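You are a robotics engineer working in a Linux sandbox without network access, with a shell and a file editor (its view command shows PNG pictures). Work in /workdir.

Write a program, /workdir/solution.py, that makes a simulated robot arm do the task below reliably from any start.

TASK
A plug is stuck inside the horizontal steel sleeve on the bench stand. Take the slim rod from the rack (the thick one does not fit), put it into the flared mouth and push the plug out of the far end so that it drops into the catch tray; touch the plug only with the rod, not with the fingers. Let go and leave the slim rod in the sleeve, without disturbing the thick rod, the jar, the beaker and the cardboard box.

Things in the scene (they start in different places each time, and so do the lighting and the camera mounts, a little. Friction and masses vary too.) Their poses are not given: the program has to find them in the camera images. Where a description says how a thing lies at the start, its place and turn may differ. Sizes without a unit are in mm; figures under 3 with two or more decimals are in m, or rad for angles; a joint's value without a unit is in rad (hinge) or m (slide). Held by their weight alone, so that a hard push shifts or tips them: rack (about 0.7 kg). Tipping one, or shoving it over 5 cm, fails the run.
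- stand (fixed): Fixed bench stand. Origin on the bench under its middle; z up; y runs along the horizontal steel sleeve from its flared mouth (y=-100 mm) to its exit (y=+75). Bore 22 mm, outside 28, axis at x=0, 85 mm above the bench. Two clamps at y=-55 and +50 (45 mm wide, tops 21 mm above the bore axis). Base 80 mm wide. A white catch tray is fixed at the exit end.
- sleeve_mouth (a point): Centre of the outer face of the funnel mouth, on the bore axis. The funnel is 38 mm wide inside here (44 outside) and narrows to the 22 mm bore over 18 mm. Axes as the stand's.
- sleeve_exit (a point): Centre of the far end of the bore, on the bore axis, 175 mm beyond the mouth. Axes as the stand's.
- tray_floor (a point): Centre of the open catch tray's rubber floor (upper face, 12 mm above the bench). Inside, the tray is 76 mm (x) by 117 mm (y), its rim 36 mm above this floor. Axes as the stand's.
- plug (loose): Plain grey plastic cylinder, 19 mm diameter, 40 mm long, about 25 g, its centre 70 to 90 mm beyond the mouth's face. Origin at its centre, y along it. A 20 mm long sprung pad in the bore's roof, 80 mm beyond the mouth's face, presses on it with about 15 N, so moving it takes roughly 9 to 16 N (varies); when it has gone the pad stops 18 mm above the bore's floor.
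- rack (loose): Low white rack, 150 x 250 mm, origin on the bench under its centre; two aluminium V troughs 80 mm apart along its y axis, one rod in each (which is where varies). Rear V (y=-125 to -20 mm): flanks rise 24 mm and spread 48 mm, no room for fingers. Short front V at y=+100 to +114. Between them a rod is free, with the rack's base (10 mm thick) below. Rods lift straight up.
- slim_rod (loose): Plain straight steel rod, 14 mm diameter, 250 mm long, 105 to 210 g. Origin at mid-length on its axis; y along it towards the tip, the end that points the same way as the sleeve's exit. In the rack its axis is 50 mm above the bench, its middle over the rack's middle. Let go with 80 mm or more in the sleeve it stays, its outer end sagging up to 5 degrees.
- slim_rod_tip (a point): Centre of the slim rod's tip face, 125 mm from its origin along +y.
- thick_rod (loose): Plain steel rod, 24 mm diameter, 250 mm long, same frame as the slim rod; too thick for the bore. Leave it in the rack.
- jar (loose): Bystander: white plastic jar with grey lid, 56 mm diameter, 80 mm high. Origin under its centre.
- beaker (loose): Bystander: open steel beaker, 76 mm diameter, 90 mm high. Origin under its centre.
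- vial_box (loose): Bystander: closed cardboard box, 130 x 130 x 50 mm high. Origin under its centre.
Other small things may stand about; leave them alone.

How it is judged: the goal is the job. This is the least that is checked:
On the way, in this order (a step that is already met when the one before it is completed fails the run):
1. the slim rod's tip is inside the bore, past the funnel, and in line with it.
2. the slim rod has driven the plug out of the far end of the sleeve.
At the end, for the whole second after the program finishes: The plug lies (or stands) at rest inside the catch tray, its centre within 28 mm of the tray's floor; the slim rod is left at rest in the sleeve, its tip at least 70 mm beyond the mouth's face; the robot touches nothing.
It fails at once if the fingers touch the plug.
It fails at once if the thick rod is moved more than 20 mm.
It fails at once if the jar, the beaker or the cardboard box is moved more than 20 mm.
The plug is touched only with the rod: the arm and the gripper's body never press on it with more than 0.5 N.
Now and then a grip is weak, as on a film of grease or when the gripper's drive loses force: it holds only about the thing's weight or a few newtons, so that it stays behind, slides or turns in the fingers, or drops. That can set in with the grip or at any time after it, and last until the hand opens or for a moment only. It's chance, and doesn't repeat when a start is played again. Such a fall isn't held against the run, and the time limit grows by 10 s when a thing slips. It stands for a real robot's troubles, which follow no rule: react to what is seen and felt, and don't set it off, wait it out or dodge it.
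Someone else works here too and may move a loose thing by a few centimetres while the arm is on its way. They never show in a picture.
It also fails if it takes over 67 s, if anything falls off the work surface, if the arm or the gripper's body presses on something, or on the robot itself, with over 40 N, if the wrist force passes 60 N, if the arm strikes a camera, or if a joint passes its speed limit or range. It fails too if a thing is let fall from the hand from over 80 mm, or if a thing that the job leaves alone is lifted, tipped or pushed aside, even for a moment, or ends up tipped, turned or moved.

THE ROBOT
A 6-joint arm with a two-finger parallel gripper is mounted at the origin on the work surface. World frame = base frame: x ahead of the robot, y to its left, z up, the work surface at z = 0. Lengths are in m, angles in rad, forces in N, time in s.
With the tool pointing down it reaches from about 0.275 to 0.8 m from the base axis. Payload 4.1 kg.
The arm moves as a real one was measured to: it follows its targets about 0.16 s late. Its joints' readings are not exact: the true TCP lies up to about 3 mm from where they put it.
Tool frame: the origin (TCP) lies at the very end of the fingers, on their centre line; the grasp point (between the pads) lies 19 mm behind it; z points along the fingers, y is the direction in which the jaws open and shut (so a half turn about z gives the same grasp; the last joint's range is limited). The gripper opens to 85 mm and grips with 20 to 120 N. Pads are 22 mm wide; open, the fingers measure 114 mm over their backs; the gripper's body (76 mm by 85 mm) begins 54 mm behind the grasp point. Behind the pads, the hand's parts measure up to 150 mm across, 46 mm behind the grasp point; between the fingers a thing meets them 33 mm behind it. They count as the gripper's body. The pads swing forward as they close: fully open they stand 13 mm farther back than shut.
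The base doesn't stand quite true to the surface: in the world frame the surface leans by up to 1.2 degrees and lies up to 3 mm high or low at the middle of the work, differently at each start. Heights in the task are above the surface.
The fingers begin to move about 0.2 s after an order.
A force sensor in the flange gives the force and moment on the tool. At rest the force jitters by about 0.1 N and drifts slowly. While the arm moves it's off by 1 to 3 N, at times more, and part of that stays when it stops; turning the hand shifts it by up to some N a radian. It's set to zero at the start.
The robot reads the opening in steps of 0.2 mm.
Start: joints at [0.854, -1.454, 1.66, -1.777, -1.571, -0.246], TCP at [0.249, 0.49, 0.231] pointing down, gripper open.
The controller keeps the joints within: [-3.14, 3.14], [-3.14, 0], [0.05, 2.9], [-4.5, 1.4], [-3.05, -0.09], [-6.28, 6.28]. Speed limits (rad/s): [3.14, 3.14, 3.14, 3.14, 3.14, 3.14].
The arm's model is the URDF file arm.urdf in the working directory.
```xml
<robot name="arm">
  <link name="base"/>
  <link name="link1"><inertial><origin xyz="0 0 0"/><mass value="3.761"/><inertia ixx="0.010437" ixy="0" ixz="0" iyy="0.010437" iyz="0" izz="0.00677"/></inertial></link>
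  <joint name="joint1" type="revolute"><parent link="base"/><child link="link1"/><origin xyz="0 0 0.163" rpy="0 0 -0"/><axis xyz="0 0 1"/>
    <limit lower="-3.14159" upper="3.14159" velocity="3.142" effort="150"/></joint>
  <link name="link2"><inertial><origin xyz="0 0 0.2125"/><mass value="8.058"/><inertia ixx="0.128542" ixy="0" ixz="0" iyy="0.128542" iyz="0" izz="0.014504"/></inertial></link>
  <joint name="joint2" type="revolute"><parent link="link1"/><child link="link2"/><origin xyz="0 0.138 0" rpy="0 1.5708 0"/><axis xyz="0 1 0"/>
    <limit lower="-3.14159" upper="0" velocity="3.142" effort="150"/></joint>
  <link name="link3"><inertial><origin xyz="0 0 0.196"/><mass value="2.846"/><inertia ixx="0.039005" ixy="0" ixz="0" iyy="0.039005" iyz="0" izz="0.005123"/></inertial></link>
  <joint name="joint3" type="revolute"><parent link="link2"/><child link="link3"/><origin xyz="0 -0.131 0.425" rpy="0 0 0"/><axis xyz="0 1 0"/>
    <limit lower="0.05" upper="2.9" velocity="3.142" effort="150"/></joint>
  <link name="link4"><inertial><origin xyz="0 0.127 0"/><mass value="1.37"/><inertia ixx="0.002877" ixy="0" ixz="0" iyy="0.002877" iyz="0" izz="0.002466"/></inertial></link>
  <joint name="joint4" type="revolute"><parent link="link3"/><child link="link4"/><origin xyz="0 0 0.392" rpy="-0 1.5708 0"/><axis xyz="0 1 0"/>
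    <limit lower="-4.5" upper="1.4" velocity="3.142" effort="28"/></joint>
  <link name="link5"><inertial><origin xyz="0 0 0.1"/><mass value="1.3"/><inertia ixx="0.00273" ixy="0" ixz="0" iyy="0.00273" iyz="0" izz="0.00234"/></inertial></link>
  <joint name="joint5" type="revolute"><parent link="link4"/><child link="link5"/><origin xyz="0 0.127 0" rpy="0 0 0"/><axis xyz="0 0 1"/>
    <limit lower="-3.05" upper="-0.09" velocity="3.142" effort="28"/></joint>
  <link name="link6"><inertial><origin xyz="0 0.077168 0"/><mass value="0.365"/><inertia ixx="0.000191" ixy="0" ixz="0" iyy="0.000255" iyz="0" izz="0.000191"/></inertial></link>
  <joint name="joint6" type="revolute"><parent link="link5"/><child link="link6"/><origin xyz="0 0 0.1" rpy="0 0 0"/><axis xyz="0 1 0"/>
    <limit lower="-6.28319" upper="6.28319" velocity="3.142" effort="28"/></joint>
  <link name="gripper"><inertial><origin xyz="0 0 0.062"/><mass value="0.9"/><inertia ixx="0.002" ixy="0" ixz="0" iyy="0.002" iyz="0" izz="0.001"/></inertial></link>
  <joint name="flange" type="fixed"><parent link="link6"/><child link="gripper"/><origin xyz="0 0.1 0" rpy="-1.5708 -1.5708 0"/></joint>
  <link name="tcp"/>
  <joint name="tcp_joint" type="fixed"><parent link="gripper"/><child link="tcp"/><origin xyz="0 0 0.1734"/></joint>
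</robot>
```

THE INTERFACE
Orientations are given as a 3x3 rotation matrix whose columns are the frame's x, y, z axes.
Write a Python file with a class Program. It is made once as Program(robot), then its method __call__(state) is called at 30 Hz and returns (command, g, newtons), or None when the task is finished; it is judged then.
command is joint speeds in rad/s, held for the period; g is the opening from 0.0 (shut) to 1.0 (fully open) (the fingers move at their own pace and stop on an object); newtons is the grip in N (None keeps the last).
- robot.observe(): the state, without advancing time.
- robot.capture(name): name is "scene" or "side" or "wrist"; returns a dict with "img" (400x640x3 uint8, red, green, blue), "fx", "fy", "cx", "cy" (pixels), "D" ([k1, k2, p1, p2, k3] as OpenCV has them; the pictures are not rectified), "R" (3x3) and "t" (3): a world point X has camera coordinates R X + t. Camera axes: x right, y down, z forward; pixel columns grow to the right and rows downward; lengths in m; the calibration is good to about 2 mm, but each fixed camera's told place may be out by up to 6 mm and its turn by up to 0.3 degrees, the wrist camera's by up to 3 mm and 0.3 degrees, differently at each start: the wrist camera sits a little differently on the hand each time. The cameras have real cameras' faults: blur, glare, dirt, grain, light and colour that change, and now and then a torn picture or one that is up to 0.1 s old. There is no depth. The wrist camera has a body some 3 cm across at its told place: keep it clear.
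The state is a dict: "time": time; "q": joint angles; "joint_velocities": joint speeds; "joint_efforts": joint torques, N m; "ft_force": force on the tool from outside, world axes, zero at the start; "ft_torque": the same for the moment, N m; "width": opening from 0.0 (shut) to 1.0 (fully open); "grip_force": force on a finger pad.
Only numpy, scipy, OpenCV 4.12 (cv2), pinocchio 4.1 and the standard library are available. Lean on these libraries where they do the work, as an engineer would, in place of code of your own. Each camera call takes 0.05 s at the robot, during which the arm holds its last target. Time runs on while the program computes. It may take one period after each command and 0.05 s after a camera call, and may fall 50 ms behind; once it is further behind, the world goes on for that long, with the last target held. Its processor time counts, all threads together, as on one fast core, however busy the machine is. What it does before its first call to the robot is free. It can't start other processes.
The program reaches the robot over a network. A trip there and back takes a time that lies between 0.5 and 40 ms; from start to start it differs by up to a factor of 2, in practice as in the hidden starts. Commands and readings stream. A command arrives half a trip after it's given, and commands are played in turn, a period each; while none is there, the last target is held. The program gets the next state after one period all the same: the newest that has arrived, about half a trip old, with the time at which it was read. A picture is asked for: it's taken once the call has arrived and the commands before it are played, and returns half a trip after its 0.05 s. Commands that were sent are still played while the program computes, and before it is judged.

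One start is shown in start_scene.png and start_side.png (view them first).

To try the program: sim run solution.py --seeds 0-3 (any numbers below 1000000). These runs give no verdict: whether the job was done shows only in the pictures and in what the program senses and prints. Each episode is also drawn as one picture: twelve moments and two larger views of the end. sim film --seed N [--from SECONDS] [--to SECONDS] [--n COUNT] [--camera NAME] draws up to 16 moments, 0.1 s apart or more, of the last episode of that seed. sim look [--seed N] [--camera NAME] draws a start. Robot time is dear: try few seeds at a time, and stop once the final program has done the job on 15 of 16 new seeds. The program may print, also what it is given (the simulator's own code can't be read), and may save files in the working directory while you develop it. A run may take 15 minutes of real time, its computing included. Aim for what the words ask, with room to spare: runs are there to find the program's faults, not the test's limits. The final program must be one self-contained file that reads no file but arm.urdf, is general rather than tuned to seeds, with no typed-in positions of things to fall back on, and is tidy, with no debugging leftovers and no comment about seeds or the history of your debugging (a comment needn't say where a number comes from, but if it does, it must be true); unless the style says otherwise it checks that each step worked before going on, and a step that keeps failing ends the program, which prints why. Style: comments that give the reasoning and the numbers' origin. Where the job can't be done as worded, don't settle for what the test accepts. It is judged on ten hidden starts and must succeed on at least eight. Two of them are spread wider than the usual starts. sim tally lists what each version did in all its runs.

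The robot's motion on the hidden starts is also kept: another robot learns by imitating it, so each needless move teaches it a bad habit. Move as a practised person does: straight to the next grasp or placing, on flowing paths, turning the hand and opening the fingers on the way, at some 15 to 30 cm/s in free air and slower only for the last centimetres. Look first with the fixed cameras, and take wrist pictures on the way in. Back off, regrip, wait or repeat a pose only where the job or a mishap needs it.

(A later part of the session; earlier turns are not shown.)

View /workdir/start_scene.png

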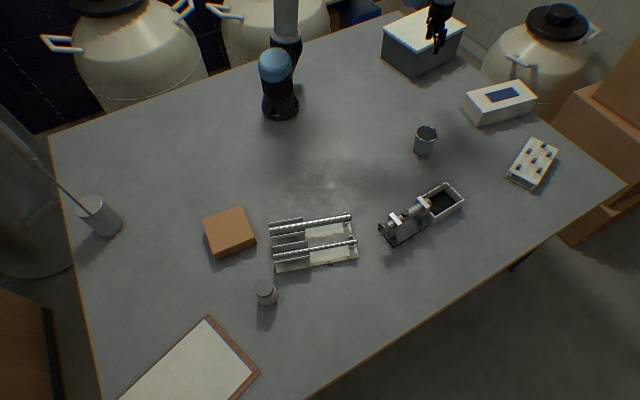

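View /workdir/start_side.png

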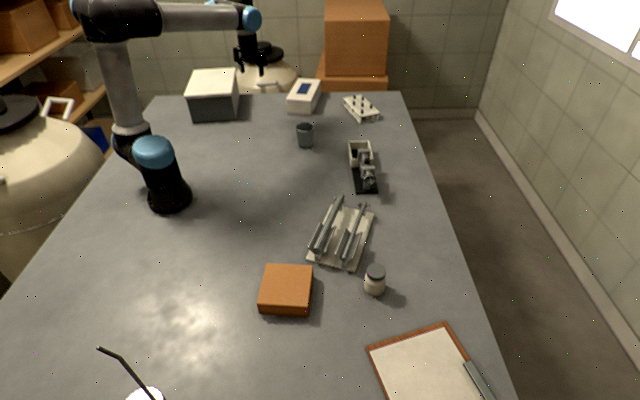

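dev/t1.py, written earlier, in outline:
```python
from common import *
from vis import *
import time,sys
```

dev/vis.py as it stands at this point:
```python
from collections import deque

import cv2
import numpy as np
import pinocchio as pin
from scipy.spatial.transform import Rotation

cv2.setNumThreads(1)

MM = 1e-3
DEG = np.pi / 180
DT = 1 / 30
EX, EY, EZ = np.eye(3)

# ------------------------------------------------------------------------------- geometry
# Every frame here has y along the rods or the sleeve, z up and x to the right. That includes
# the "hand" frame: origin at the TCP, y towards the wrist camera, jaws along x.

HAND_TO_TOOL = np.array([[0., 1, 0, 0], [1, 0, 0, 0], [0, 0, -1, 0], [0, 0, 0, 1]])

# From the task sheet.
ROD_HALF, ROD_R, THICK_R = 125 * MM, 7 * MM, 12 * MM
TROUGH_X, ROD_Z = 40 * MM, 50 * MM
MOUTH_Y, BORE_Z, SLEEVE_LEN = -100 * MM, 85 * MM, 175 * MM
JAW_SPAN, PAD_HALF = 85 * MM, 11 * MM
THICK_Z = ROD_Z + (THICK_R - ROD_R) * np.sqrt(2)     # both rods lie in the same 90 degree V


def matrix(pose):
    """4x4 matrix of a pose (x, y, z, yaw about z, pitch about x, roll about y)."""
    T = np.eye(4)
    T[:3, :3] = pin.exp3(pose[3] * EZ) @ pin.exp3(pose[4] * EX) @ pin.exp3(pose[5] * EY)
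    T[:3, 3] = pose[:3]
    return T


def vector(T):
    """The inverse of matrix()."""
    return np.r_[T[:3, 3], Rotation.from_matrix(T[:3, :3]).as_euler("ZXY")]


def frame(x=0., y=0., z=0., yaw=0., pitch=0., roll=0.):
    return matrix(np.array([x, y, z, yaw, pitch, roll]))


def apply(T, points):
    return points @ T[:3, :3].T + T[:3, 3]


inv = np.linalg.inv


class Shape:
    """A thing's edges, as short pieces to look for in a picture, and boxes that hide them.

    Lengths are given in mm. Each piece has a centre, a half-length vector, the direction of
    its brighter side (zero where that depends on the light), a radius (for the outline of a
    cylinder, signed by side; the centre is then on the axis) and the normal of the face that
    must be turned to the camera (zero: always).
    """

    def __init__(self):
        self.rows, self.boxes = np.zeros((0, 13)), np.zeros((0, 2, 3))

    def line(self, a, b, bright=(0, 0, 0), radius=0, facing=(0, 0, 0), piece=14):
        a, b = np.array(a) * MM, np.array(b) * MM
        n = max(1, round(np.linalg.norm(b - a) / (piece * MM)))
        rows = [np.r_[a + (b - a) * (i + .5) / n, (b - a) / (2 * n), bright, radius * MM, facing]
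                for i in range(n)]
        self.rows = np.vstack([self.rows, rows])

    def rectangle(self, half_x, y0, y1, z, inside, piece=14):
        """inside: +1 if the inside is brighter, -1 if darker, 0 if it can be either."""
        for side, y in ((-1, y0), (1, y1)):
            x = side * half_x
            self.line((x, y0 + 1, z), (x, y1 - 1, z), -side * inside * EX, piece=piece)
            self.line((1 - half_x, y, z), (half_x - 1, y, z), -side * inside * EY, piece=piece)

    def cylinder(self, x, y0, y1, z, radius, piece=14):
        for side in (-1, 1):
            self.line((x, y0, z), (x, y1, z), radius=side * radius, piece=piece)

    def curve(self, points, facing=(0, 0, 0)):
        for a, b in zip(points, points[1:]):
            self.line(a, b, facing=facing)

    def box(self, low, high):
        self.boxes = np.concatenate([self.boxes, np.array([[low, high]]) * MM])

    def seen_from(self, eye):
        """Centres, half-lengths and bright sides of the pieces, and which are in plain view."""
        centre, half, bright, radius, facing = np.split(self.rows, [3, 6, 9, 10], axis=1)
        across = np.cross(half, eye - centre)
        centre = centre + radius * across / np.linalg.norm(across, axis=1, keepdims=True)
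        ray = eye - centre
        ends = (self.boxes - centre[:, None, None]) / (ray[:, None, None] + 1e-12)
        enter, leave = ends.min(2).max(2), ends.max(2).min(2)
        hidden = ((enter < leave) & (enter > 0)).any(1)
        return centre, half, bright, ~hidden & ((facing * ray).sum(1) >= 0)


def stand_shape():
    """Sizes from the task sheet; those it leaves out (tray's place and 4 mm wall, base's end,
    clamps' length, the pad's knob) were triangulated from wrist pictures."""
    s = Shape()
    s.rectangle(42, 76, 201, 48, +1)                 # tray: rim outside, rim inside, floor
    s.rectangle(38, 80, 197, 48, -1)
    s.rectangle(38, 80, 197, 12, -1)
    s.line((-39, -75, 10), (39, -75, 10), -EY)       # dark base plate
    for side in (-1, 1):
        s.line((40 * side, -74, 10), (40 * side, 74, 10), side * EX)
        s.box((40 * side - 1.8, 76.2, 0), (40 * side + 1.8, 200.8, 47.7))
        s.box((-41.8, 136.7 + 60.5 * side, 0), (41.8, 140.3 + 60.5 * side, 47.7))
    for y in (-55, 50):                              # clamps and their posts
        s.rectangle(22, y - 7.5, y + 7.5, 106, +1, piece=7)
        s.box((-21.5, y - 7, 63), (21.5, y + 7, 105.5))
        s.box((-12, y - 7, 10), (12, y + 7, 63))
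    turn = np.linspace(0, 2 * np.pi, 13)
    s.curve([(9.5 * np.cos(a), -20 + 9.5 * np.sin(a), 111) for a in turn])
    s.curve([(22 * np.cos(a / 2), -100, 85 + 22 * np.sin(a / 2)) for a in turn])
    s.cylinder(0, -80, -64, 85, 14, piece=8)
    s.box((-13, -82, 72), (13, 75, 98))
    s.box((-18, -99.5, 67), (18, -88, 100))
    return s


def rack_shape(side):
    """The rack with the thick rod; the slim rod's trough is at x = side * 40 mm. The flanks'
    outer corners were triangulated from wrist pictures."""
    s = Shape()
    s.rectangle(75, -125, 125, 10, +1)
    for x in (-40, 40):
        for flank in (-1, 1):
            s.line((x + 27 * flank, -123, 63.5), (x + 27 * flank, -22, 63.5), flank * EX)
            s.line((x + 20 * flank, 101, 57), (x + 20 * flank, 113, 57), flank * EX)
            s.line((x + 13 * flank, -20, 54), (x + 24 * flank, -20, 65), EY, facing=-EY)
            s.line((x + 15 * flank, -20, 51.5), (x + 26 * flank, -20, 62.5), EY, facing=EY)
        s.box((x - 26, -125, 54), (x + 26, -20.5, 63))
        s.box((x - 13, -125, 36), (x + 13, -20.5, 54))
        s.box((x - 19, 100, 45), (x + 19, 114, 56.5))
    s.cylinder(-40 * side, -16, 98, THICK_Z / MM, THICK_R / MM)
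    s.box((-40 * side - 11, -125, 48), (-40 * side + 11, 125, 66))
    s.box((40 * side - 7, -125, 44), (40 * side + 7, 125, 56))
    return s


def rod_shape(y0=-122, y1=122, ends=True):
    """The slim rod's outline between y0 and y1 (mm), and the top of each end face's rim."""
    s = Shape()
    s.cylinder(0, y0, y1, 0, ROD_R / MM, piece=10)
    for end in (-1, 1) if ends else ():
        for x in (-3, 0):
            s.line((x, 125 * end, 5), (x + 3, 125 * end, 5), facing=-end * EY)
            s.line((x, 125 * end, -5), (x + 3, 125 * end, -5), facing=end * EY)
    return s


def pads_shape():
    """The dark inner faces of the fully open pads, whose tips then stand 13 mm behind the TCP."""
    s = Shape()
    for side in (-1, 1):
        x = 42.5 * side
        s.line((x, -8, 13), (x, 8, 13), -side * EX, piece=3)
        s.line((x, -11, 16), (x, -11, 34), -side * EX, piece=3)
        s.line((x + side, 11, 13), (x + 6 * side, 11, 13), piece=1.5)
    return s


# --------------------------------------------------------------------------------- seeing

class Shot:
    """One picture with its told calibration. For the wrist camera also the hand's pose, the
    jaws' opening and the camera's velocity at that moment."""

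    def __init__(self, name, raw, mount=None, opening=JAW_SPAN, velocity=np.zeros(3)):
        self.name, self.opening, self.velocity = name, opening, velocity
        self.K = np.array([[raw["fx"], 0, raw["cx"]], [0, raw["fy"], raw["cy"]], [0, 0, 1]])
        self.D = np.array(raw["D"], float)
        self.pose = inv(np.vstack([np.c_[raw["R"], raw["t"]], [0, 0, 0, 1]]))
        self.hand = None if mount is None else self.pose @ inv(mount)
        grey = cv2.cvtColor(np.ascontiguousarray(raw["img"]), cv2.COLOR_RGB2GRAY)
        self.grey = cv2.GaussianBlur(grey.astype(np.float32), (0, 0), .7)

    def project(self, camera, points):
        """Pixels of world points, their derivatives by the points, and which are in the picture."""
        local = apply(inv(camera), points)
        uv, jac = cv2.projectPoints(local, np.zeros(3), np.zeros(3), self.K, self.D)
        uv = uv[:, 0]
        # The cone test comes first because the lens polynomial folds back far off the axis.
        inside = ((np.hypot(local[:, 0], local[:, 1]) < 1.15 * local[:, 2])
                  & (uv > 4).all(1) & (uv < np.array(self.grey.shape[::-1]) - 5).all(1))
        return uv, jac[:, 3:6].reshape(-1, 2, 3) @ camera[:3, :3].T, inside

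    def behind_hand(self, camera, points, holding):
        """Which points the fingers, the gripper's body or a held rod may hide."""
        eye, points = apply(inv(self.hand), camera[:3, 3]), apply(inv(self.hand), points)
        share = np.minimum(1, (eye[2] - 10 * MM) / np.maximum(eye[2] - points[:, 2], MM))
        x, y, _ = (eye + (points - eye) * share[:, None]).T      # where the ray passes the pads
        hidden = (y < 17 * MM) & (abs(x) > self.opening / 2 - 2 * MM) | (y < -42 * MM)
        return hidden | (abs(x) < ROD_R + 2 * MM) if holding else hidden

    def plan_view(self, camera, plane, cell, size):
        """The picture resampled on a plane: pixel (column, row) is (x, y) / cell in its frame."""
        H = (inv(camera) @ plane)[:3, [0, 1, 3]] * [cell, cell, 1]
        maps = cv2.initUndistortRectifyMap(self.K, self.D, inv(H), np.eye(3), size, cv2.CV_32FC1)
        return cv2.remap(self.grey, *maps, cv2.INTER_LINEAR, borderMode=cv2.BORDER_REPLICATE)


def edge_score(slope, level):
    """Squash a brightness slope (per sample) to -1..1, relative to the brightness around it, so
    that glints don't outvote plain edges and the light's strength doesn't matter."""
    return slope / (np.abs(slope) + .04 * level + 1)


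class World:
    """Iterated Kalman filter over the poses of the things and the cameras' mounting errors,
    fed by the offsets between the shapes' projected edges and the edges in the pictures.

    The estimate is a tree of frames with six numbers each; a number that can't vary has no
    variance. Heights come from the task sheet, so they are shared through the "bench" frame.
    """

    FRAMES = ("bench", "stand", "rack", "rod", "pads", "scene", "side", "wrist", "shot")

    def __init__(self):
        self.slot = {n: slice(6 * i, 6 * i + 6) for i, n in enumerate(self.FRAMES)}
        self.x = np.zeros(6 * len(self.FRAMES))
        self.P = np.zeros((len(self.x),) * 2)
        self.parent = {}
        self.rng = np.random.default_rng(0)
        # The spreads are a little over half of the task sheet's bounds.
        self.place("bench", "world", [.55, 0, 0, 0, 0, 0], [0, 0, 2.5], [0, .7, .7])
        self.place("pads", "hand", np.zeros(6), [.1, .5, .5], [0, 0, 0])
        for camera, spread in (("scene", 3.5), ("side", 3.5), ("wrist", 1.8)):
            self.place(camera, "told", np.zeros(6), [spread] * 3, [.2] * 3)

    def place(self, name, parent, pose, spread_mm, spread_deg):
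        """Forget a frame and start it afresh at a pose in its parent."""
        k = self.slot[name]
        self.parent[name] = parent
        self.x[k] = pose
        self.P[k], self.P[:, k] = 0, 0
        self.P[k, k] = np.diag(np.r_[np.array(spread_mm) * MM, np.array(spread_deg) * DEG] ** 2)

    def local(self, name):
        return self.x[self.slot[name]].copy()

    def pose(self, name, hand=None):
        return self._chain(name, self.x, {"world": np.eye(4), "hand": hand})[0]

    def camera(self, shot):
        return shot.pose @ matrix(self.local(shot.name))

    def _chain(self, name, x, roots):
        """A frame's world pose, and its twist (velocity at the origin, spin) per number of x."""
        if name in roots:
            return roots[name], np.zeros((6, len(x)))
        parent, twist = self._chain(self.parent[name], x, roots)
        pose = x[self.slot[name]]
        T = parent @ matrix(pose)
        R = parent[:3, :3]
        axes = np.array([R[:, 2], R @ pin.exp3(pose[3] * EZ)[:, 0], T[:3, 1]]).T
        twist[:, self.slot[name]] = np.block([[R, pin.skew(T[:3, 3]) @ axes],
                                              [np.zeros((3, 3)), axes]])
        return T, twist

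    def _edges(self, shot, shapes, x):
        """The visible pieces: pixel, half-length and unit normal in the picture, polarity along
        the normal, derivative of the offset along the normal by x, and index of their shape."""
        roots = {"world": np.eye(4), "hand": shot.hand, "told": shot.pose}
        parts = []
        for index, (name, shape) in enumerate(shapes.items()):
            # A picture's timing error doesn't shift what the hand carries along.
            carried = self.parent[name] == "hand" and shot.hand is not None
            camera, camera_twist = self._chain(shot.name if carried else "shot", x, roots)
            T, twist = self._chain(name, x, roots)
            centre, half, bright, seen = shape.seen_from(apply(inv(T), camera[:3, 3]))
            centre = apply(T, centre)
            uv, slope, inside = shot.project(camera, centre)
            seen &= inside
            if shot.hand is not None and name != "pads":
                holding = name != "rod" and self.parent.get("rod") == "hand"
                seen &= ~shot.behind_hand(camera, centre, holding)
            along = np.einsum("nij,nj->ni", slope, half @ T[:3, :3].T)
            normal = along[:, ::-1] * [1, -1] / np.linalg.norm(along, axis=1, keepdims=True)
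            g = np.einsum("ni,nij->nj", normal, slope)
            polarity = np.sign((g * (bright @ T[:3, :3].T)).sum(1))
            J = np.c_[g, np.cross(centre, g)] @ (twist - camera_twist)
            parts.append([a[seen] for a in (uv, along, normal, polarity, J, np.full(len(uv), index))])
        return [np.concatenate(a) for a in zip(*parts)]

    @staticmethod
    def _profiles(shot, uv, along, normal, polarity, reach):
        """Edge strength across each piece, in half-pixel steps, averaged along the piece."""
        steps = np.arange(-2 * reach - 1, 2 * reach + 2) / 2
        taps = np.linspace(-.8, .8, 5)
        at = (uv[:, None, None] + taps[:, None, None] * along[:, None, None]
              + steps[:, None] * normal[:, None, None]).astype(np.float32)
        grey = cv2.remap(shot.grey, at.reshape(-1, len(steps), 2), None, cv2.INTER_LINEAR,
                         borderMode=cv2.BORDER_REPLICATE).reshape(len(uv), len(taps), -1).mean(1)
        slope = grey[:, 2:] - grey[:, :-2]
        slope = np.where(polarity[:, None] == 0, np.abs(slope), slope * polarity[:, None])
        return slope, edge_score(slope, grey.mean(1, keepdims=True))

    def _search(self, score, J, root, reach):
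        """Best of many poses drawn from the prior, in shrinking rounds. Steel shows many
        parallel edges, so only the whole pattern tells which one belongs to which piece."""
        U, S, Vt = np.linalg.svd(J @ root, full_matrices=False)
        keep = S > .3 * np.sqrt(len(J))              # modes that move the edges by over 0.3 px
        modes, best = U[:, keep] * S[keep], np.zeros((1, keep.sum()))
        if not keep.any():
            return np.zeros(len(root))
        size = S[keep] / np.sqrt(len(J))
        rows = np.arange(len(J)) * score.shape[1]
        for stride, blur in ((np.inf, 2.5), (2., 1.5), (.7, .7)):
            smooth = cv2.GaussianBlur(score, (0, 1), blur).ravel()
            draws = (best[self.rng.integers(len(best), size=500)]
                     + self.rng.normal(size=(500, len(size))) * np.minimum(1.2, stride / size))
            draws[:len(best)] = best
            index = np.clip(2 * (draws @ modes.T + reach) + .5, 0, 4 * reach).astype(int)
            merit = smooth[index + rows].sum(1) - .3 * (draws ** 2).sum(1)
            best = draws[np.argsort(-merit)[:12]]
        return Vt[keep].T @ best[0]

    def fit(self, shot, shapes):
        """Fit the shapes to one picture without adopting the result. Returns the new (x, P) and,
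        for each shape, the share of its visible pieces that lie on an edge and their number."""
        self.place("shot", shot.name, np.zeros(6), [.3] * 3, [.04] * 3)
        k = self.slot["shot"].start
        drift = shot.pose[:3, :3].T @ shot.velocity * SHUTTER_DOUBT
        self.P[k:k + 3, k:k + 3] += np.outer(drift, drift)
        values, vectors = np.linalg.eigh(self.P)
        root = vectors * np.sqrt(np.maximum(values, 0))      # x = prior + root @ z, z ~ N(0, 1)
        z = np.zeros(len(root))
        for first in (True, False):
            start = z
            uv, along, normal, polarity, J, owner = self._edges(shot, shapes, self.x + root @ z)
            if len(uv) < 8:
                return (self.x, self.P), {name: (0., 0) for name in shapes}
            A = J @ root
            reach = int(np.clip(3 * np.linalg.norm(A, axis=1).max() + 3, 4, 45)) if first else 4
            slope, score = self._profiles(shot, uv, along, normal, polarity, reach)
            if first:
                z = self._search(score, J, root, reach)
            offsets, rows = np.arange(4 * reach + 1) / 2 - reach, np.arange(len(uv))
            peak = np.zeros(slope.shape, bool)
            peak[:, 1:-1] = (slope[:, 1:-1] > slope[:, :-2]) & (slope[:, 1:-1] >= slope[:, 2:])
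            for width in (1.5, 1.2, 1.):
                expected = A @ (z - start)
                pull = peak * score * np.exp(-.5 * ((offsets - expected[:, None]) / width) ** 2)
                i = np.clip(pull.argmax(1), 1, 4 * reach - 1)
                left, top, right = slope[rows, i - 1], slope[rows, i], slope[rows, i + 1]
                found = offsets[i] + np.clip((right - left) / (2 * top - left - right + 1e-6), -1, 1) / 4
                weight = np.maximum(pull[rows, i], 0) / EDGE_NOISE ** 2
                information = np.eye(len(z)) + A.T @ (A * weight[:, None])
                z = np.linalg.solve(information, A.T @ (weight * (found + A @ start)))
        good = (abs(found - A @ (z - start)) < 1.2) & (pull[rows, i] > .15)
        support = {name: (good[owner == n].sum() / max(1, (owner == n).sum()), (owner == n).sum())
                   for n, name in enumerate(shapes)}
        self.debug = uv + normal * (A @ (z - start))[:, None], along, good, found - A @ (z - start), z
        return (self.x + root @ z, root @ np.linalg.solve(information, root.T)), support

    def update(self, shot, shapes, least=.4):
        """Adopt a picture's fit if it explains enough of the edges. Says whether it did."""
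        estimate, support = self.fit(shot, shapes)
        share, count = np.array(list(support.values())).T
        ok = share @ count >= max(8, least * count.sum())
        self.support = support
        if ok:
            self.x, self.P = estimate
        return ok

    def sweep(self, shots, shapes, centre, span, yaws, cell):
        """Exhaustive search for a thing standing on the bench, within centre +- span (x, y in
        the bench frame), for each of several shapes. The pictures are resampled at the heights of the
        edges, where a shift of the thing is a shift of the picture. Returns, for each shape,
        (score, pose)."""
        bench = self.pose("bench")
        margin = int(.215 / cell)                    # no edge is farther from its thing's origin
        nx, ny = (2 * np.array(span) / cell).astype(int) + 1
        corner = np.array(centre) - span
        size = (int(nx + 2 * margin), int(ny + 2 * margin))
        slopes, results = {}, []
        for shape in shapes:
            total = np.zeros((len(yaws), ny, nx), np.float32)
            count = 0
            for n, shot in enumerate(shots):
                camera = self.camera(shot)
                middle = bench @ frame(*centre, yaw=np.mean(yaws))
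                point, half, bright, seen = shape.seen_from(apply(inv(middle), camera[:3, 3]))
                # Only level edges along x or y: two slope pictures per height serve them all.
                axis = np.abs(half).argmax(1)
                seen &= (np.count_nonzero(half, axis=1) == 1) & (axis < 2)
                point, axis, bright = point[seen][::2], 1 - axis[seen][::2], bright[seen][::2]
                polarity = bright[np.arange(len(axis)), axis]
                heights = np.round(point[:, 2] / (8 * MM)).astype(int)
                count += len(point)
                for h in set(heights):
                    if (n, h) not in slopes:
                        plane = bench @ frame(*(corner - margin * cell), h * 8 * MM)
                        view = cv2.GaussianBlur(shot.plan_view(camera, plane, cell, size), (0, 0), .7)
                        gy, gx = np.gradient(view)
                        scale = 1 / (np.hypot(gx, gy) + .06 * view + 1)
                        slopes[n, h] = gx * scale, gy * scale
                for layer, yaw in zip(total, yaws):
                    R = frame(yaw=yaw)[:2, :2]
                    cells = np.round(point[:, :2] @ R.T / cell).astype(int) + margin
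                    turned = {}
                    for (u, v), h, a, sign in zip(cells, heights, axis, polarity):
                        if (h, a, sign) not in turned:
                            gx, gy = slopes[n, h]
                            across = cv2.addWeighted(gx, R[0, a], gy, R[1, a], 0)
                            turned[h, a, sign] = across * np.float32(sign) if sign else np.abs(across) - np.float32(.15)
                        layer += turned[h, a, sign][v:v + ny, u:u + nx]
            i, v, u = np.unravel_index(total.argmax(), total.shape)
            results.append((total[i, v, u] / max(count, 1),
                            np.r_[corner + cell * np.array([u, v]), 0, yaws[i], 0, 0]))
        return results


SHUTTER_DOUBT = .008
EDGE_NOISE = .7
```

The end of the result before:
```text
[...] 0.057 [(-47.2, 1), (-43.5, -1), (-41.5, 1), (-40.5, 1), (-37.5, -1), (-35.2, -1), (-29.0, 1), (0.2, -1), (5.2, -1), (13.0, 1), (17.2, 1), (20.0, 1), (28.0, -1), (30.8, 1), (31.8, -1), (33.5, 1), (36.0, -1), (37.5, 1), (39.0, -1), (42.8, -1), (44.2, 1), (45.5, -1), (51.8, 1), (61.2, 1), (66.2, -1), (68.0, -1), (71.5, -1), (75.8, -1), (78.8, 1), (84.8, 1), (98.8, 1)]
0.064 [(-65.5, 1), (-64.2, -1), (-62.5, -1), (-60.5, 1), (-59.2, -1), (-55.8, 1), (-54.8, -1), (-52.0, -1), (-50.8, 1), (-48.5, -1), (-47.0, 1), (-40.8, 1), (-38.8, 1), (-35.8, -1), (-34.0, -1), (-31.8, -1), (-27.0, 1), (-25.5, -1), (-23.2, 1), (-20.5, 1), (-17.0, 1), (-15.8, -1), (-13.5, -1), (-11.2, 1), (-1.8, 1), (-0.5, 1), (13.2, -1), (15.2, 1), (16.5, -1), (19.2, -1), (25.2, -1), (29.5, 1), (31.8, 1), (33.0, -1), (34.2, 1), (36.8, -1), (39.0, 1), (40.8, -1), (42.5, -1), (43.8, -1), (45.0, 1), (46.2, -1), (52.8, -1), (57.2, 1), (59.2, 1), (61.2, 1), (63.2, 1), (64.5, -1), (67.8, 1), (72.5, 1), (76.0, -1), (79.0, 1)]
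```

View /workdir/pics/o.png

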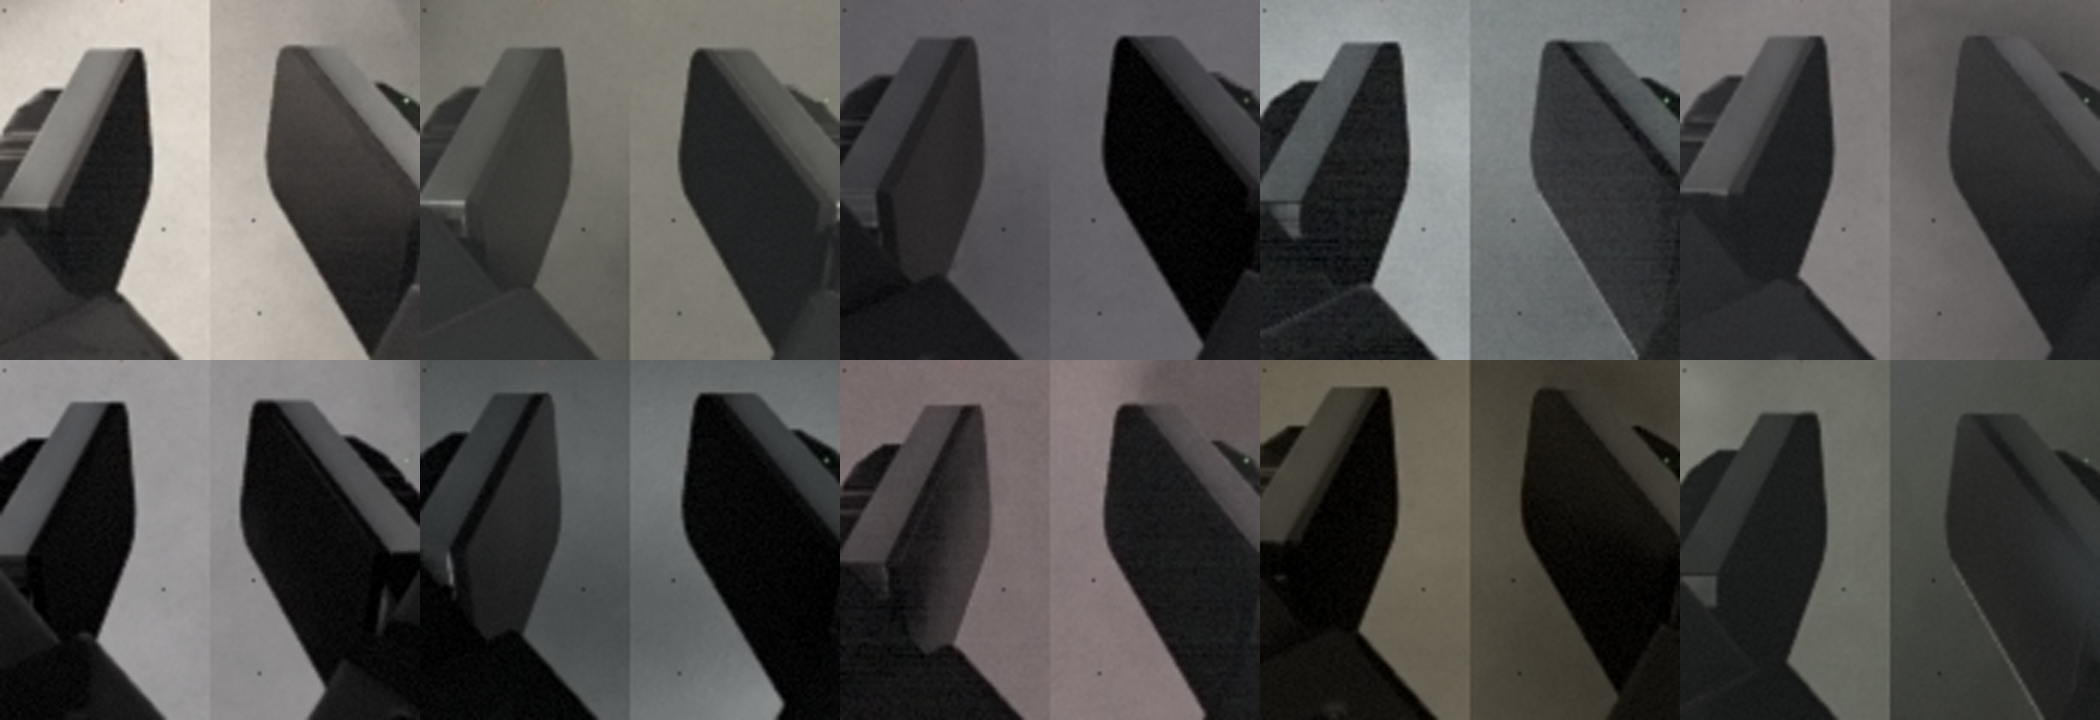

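```bash
cd /workdir/dev; cat > t4.py <<'E'
from t1 import *
from scipy.optimize import least_squares
np.set_printoptions(precision=2)
m=pin.buildModelFromUrdf('../arm.urdf');d=m.createData();f=m.getFrameId('tcp')
def fk(q): pin.framesForwardKinematics(m,d,q); return d.oMf[f].homogeneous@HAND_TO_TOOL
def pts(D):
    a,b,c,yb,yf=D;P=[];T=[]
    for s in(-1,1):
        for y in(-6,0,6):P.append((s*a,y,13));T.append((0,1,0))
        for z in(19,25,31):P.append((s*(b+(c-b)*(z-19)/12),-11,z));T.append((0,0,1))
        for x in(3,4.5):P.append((s*(42.5+x),yf,13));T.append((1,0,0))
    return np.array(P)*MM,np.array(T,float)
D0=[42.5,42.5,42.5,-11,11];obs=[]
for i in range(20):
    g=load(i);H=fk(g['state']['q']);sh=Shot('wrist',g['caps'][2][1]);mount=inv(H)@sh.pose
    w=World();sh.hand=H;w.update(sh,{'pads':pads_shape()},.1)
    P,T=pts(D0);uv,J,_=sh.project(mount@matrix(w.local('wrist')),P);al=np.einsum('nij,nj->ni',J,T*.001);n=al[:,::-1]*[1,-1];n/=np.linalg.norm(n,axis=1,keepdims=True)
    sl,sc=World._profiles(sh,uv,al*1.5,n,np.zeros(len(uv)),6);k=np.clip(sl.argmax(1),1,23);r=np.arange(len(k))
    o=k/2-6+(sl[r,k+1]-sl[r,k-1])/(2*sl[r,k]-sl[r,k+1]-sl[r,k-1])/4
    obs.append((sh,mount,uv+n*o[:,None],n))
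def res(x):
    out=[];P,T=pts(x[:5])
    for (sh,mount,uv,n),e in zip(obs,x[5:].reshape(-1,6)):
        out+=[((sh.project(mount@matrix(e/U),P)[0]-uv)*n).sum(1)/.3,e/[1.7,1.7,1.7,.17,.17,.17]]
    return np.concatenate(out)
r=least_squares(res,np.r_[D0,np.zeros(120)],loss='soft_l1',max_nfev=25)
print(r.x[:5]);E=r.x[5:].reshape(-1,6);print(E,E.mean(0),E.std(0));R=r.fun.reshape(20,-1)[:,:16]*.3;print(np.median(R,0),R.std(0))
E
OMP_NUM_THREADS=1 python3 t4.py
```

```text
[ 42.84  42.78  42.76 -11.     8.79]
[[-1.41 -1.16 -0.05  0.1   0.04  0.01]
 [ 1.38 -0.7  -0.24  0.07  0.02  0.06]
 [-0.76 -1.57 -1.57 -0.18  0.   -0.13]
 [-0.64  1.49 -2.28  0.15 -0.1   0.07]
 [-0.53  0.37  1.07  0.06  0.02 -0.02]
 [-1.24  1.78 -0.92 -0.09 -0.46 -0.  ]
 [-1.56 -0.04  1.74 -0.01  0.06  0.04]
 [ 0.36  0.21  0.48  0.1   0.    0.02]
 [-1.51  0.27  0.25 -0.06 -0.03 -0.09]
 [ 0.53 -0.44 -0.16 -0.16  0.   -0.04]
 [ 1.09 -0.74 -2.06  0.01  0.02  0.11]
 [-1.12 -1.42 -2.   -0.14  0.06 -0.13]
 [-0.36  0.91  1.68 -0.07 -0.02 -0.  ]
 [-1.48  0.06  0.77 -0.09 -0.   -0.24]
 [-1.07 -0.81 -0.25 -0.05  0.04 -0.05]
 [ 2.25  0.54  1.6  -0.05  0.01 -0.02]
 [-0.07  1.6   1.95 -0.26 -0.03 -0.03]
 [ 0.03 -1.34  0.57 -0.11  0.08 -0.05]
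 [-0.22 -1.38  1.04  0.42  0.13 -0.15]
 [ 0.87 -0.18 -0.53 -0.29  0.03 -0.  ]] [-0.27 -0.13  0.06 -0.03 -0.01 -0.03] [1.05 1.01 1.28 0.15 0.11 0.08]
[-0.03  0.03  0.02 -0.    0.02 -0.01 -0.01  0.01  0.06  0.01 -0.02  0.04  0.01  0.02 -0.01  0.  ] [0.12 0.1  0.12 0.11 0.1  0.14 0.61 0.52 0.15 0.11 0.15 0.13 0.14 0.17 0.69 2.83]
```

```bash
cd /workdir/dev; python3 - <<'E'
s=open('vis.py').read()
def rep(a,b):
    global s
    assert s.count(a)==1,a
    s=s.replace(a,b)
i=s.index('def rack_shape');j=s.index('def rod_shape')
s=s[:i]+'''def rack_shape(side):
    """The rack with both rods, the slim one at x = side * 40 mm. The flanks' corners were
    triangulated from wrist pictures."""
    s = Shape()
    s.rectangle(75, -125, 125, 10, +1, piece=12)
    for x in (-40, 40):
        for flank in (-1, 1):
            s.line((x + 27.5 * flank, -123, 63.5), (x + 27.5 * flank, -22, 63.5))
            s.line((x + 20 * flank, 101, 57), (x + 20 * flank, 113, 57), piece=6)
            for y in (-20, 100, 114):                # the flanks' ends, along their upper faces
                reach = 24 if y < 0 else 17
                s.line((x + 12 * flank, y, 52), (x + reach * flank, y, 40 + reach), piece=6)
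        s.box((x - 26, -125, 46), (x + 26, -21, 51))
        s.box((x - 19, 101, 46), (x + 19, 113, 51))
    for x, z, r in ((40 * side, ROD_Z / MM, ROD_R / MM), (-40 * side, THICK_Z / MM, THICK_R / MM)):
        s.cylinder(x, -16, 98, z, r, piece=9)
        s.box((x - .7 * r, -125, z - .7 * r), (x + .7 * r, 125, z + .7 * r))
    return s


'''+s[j:]
i=s.index('def pads_shape');j=s.index('# ------------------------------------------------------------------',i)
s=s[:i]+'''def pads_shape():
    """The outline of the fully open pads, whose tips then stand 13 mm behind the TCP. The gap and
    the rounded front corner are means over wrist pictures of twenty starts."""
    s = Shape()
    for side in (-1, 1):
        x = 42.8 * side
        s.line((x, -7, 13), (x, 7, 13), -side * EX, piece=2)
        s.line((x, -11, 17), (x, -11, 32), -side * EX, piece=2)
        s.line((x + side, 8.8, 13), (x + 5 * side, 8.8, 13), piece=1.3)
    return s


'''+s[j:]
i=s.index('class Shot');j=s.index('def edge_score')
s=s[:i]+'''class Shot:
    """One picture with its told calibration. A wrist picture also knows the hand's pose and
    twist (velocity at the world's origin, spin), and which pixels the hand fills."""

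    def __init__(self, name, raw):
        self.name = name
        self.K = np.array([[raw["fx"], 0, raw["cx"]], [0, raw["fy"], raw["cy"]], [0, 0, 1]])
        self.D = np.array(raw["D"], float)
        self.pose = inv(np.vstack([np.c_[raw["R"], raw["t"]], [0, 0, 0, 1]]))
        grey = cv2.cvtColor(np.ascontiguousarray(raw["img"]), cv2.COLOR_RGB2GRAY)
        self.grey = cv2.GaussianBlur(grey.astype(np.float32), (0, 0), .7)
        self.hand, self.twist = None, np.zeros(6)
        self.free = np.ones(grey.shape, np.uint8)
        self.beside_rod = self.free

    def ride_on_hand(self, mount, twist, opening):
        # A late picture comes with the camera's pose of its own moment, so the hand's pose is
        # taken from that and not from the newest joint readings.
        self.hand, self.twist = self.pose @ inv(mount), twist

        def without(mask, x0, x1, y0, y1):
            """Blank a rectangle in the hand's x and y, at the height of the pads."""
            corners = np.array([[x0, y0, .01], [x1, y0, .01], [x1, y1, .01], [x0, y1, .01]])
            pixels = apply(inv(mount), corners) @ self.K.T
            return cv2.fillConvexPoly(mask, (pixels[:, :2] / pixels[:, 2:]).astype(np.int32), 0)

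        for side in (-1, 1):
            without(self.free, side * (opening / 2 - 2 * MM), side * .2, -.1, 16 * MM)
        without(self.free, -.2, .2, -.1, -42 * MM)
        self.beside_rod = without(self.free.copy(), -11 * MM, 11 * MM, -.1, ROD_HALF)

    def project(self, camera, points, mask=None):
        """Pixels of world points, their derivatives by the points, and which are in view."""
        local = apply(inv(camera), points)
        uv, jac = cv2.projectPoints(local, np.zeros(3), np.zeros(3), self.K, self.D)
        uv = uv[:, 0]
        # The cone test is there because the lens polynomial folds back far off the axis.
        inside = ((np.hypot(local[:, 0], local[:, 1]) < 1.15 * local[:, 2])
                  & (uv > 4).all(1) & (uv < np.array(self.grey.shape[::-1]) - 5).all(1))
        if mask is not None:
            inside[inside] = mask[tuple(uv[inside, ::-1].T.astype(int))] > 0
        return uv, jac[:, 3:6].reshape(-1, 2, 3) @ camera[:3, :3].T, inside

    def plan_view(self, camera, plane, cell, size):
        """The picture resampled on a plane, where pixel (column, row) is (x, y) / cell, and a
        mask of the pixels that the picture shows."""
        H = (inv(camera) @ plane)[:3, [0, 1, 3]] * [cell, cell, 1]
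        maps = cv2.initUndistortRectifyMap(self.K, self.D, inv(H), np.eye(3), size, cv2.CV_32FC1)
        shrink = cell * self.K[0, 0] / (camera[2, 3] - plane[2, 3])
        grey = cv2.GaussianBlur(self.grey, (0, 0), shrink / 2) if shrink > 2 else self.grey
        return (cv2.remap(grey, *maps, cv2.INTER_LINEAR, borderMode=cv2.BORDER_REPLICATE),
                cv2.remap(self.free, *maps, cv2.INTER_NEAREST))


'''+s[j:]
i=s.index('    def _edges');j=s.index('    def _search')
s=s[:i]+'''    def _edges(self, shot, name, shape, x):
        """The pieces in view: pixel, half-length and unit normal in the picture, polarity along
        the normal, length of the motion blur, and derivative of the offset by x."""
        roots = {"world": np.eye(4), "hand": shot.hand, "told": shot.pose}
        # What the hand carries along neither blurs nor shifts with the picture's timing.
        carried = self.parent[name] == "hand"
        camera, camera_twist = self._chain(shot.name if carried else "shot", x, roots)
        T, twist = self._chain(name, x, roots)
        centre, half, bright, seen = shape.seen_from(apply(inv(T), camera[:3, 3]))
        centre = apply(T, centre)
        holding = self.parent.get("rod") == "hand"
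        mask = None if name == "pads" else shot.beside_rod if holding and not carried else shot.free
        uv, slope, inside = shot.project(camera, centre, mask)
        along = np.einsum("nij,nj->ni", slope, half @ T[:3, :3].T)
        normal = along[:, ::-1] * [1, -1] / np.linalg.norm(along, axis=1, keepdims=True)
        g = np.einsum("ni,nij->nj", normal, slope)
        polarity = np.sign((g * (bright @ T[:3, :3].T)).sum(1))
        by_twist = np.c_[g, np.cross(centre, g)]
        blur = np.abs(by_twist @ shot.twist) * (0 if carried else EXPOSURE)
        J = by_twist @ (twist - camera_twist)
        return [a[seen & inside] for a in (uv, along, normal, polarity, blur, J)]

    @staticmethod
    def _profiles(shot, uv, along, normal, polarity, blur, reach):
        """Edge strength across each piece, in half-pixel steps, averaged along the piece. The
        difference is taken over the blur's length, which makes it peak in the blur's middle."""
        lag = np.clip(np.round(blur), 1, 10).astype(int)[:, None]
        steps = np.arange(-2 * reach - 10, 2 * reach + 11) / 2
        taps = np.linspace(-.8, .8, 5)
        at = (uv[:, None, None] + taps[:, None, None] * along[:, None, None]
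              + steps[:, None] * normal[:, None, None]).astype(np.float32)
        grey = cv2.remap(shot.grey, at.reshape(-1, len(steps), 2), None, cv2.INTER_LINEAR,
                         borderMode=cv2.BORDER_REPLICATE).reshape(len(uv), len(taps), -1).mean(1)
        i = np.arange(4 * reach + 1) + 10
        slope = np.take_along_axis(grey, i + lag, 1) - np.take_along_axis(grey, i - lag, 1)
        slope = np.where(polarity[:, None] == 0, abs(slope), slope * polarity[:, None]) / lag ** .6
        return slope, edge_score(slope, grey.mean(1, keepdims=True))

'''+s[j:]
i=s.index('    def fit');j=s.index('    def sweep')
s=s[:i]+'''    def fit(self, shot, name, shape):
        """A copy of this estimate with one shape fitted to one picture, the number of the shape's
        pieces that then lie on an edge, and the number in view."""
        new = copy.copy(self)
        new.x, new.P, new.parent = self.x.copy(), self.P.copy(), dict(self.parent)
        # Each picture gets a small error of its own: the joints' readings, and its timing.
        new.place("shot", shot.name, np.zeros(6), [.4] * 3, [.05] * 3)
        k = new.slot["shot"].start
        velocity = shot.twist[:3] + np.cross(shot.twist[3:], shot.pose[:3, 3])
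        drift = shot.pose[:3, :3].T @ velocity * EXPOSURE / 4
        new.P[k:k + 3, k:k + 3] += np.outer(drift, drift)
        values, vectors = np.linalg.eigh(new.P)
        root = vectors * np.sqrt(np.maximum(values, 0))      # x = prior + root @ z, z ~ N(0, 1)
        z = np.zeros(len(root))
        for first in (True, False):
            start = z
            uv, along, normal, polarity, blur, J = new._edges(shot, name, shape, new.x + root @ z)
            if len(uv) < 10:
                return new, 0, 0
            A = J @ root
            reach = int(np.clip(3 * np.linalg.norm(A, axis=1).max() + 3, 4, 45)) if first else 4
            slope, score = self._profiles(shot, uv, along, normal, polarity, blur, reach)
            if first:
                z = self._search(score, J, root, reach)
            offsets, rows = np.arange(4 * reach + 1) / 2 - reach, np.arange(len(uv))
            peak = np.zeros(slope.shape, bool)
            peak[:, 1:-1] = (slope[:, 1:-1] > slope[:, :-2]) & (slope[:, 1:-1] >= slope[:, 2:])
            vague = np.hypot(1, blur / 5)
            for width in (1.5, 1.2, 1.):
                miss = (offsets - (A @ (z - start))[:, None]) / (width * vague[:, None])
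                pull = peak * score * np.exp(-.5 * miss ** 2)
                i = np.clip(pull.argmax(1), 1, 4 * reach - 1)
                left, top, right = slope[rows, i - 1], slope[rows, i], slope[rows, i + 1]
                between = (right - left) / (2 * top - left - right + 1e-6)
                found = offsets[i] + np.clip(between, -1, 1) / 4
                weight = np.maximum(pull[rows, i], 0) / (EDGE_NOISE * vague) ** 2
                information = np.eye(len(z)) + A.T @ (A * weight[:, None])
                z = np.linalg.solve(information, A.T @ (weight * (found + A @ start)))
        good = (abs(found - A @ (z - start)) < 1.3 * vague) & (pull[rows, i] > .15)
        new.debug = uv + normal * (A @ (z - start))[:, None], along, good, found - A @ (z - start), z
        new.x, new.P = new.x + root @ z, root @ np.linalg.solve(information, root.T)
        return new, int(good.sum()), len(good)

'''+s[j:]
rep('''                        view = cv2.GaussianBlur(shot.plan_view(camera, plane, cell, size), (0, 0), .7)
                        gy, gx = np.gradient(view)
                        scale = 1 / (np.hypot(gx, gy) + .06 * view + 1)
                        slopes[n, h] = gx * scale, gy * scale
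''','''                        view, shown = shot.plan_view(camera, plane, cell, size)
                        gx, gy = (cv2.Sobel(view, -1, d, 1 - d, scale=1 / 8) for d in (1, 0))
                        scale = shown / (cv2.magnitude(gx, gy) + .06 * view + 1)
                        slopes[n, h] = gx * scale, gy * scale
''')
rep('''point[seen][::2], 1 - axis[seen][::2], bright[seen][::2]''','point[seen], 1 - axis[seen], bright[seen]')
rep('''heights = np.round(point[:, 2] / (8 * MM)).astype(int)''','heights = np.round(point[:, 2] / (2 * cell)) * 2 * cell')
rep('h * 8 * MM','h')
rep('margin = int(.215 / cell)                    # no edge is farther from its thing\'s origin','margin = int(max(np.hypot(*s.rows[:, :2].T).max() + THICK_R for s in shapes) / cell) + 2')
rep('np.abs(across) - np.float32(.15)','np.abs(across)')
rep('SHUTTER_DOUBT = .008','EXPOSURE = .019')
s='import copy\n'+s
open('vis.py','w').write(s)
E
cat > t5.py <<'E'
from t1 import *
ST=stand_shape();RK={s:rack_shape(s) for s in(-1,1)}
truth=[1,-1,1,-1,-1,1,1,-1,1,-1,-1,-1,1,1,-1,-1,-1,1,-1,-1]
for i in range(20):
    d=load(i);w=World();shots=[Shot(n,c) for n,c in d['caps'][:2]]
    t=time.process_time()
    Y=np.arange(-45,46,5)*DEG
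    (s1,p1),=w.sweep(shots,[ST],(.03,.05),(.25,.35),Y,.006)
    (s2,p2),=w.sweep(shots,[RK[1]],(-.03,-.05),(.25,.35),Y,.006)
    t1=time.process_time()-t
    f=np.arange(-4,4.1,1)*DEG
    (s3,p3),=w.sweep(shots,[ST],p1[:2],(.012,.012),p1[3]+f,.002)
    r=w.sweep(shots,[RK[-1],RK[1]],p2[:2],(.012,.012),p2[3]+f,.002)
    print(i,'%.2f %.2f'%(t1,time.process_time()-t),'%.2f %.2f %.2f | %.3f %.3f'%(s1,s2,s3,r[0][0],r[1][0]),(r[1][0]>r[0][0])==(truth[i]>0),(p1*U)[[0,1,3]],(p3*U)[[0,1,3]],(p2*U)[[0,1,3]],(r[0][1]*U)[[0,1,3]])
E
OMP_NUM_THREADS=1 python3 t5.py
```

```text
0 0.24 0.42 0.35 0.43 0.47 | 0.430 0.451 True [74. -6. -5.] [70. -4. -7.] [-118.   56.   20.] [-120.   54.   18.]
1 0.22 0.37 0.27 0.51 0.29 | 0.460 0.481 False [ 56. 198.  10.] [ 56. 202.   9.] [ -58. -148.  -20.] [ -60. -148.  -20.]
2 0.21 0.34 0.27 0.49 0.28 | 0.368 0.396 True [116.  90.  -5.] [112.  92.  -6.] [-52.  50.   5.] [-44.  48.   2.]
3 0.21 0.34 0.40 0.48 0.46 | 0.469 0.428 True [86.  0. -5.] [82.  2. -7.] [ -70. -124.    0.] [ -74. -126.    0.]
4 0.20 0.32 0.38 0.49 0.46 | 0.491 0.477 True [134.   6.   0.] [132.  10.   1.] [ -16. -112.    5.] [ -18. -114.    6.]
5 0.20 0.33 0.32 0.47 0.38 | 0.411 0.416 True [ 74. 180.   0.] [ 70. 184.  -3.] [-124.  -82.   -5.] [-128.  -78.   -5.]
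6 0.20 0.33 0.37 0.51 0.42 | 0.430 0.506 True [ 50. 132.   0.] [ 44. 132.  -1.] [  32. -148.   -5.] [  26. -150.   -4.]
7 0.20 0.33 0.33 0.52 0.39 | 0.513 0.493 True [  8. 240.  -5.] [  6. 240.  -5.] [ 14. -34.  10.] [ 16. -34.  13.]
8 0.21 0.33 0.31 0.48 0.32 | 0.463 0.493 True [146.  78.   5.] [142.  82.   5.] [-58.  -4. -15.] [-54.  -4. -17.]
9 0.21 0.36 0.30 0.39 0.29 | 0.398 0.382 True [-10. 198.   5.] [-16. 198.   6.] [-28. -94. -20.] [-30. -86. -18.]
10 0.20 0.33 0.36 0.50 0.43 | 0.505 0.471 True [110.  96.  -5.] [110.  96.  -5.] [-52.  92.  -5.] [-58.  94.  -6.]
11 0.21 0.37 0.40 0.46 0.45 | 0.427 0.415 True [140. -12.  -5.] [136. -12.  -7.] [-70.  44.  20.] [-70.  44.  21.]
12 0.20 0.33 0.26 0.49 0.28 | 0.411 0.403 False [-10. 210.  -5.] [-10. 214.  -5.] [-106.  -94.    5.] [-106.  -94.    3.]
13 0.21 0.34 0.37 0.49 0.46 | 0.479 0.483 True [110.  24.  -5.] [110.  22.  -4.] [-106.  -94.   15.] [-106.  -96.   13.]
14 0.21 0.34 0.33 0.45 0.36 | 0.496 0.432 True [128.  54.   5.] [128.  58.   6.] [  -4. -118.    5.] [  -6. -112.    6.]
15 0.21 0.34 0.25 0.50 0.31 | 0.446 0.404 True [ -4. 216.  -5.] [ -6. 220.  -7.] [ 26. -82.   0.] [ 26. -78.   1.]
16 0.21 0.36 0.37 0.41 0.42 | 0.471 0.444 True [110. 114.   0.] [106. 120.  -1.] [ -28. -130.  -15.] [ -28. -126.  -14.]
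17 0.20 0.32 0.35 0.48 0.36 | 0.420 0.493 True [140.   6.   0.] [138.   8.  -3.] [ -64. -106.  -10.] [ -66. -104.  -11.]
18 0.21 0.34 0.27 0.46 0.29 | 0.415 0.395 True [ 38. 186.  -5.] [ 28. 188.  -9.] [-22. -64.  -5.] [-20. -68.  -3.]
19 0.21 0.34 0.36 0.52 0.37 | 0.466 0.459 True [ 32. 234.  -5.] [ 30. 234.  -6.] [  8. -22. -20.] [  6. -18. -19.]
```

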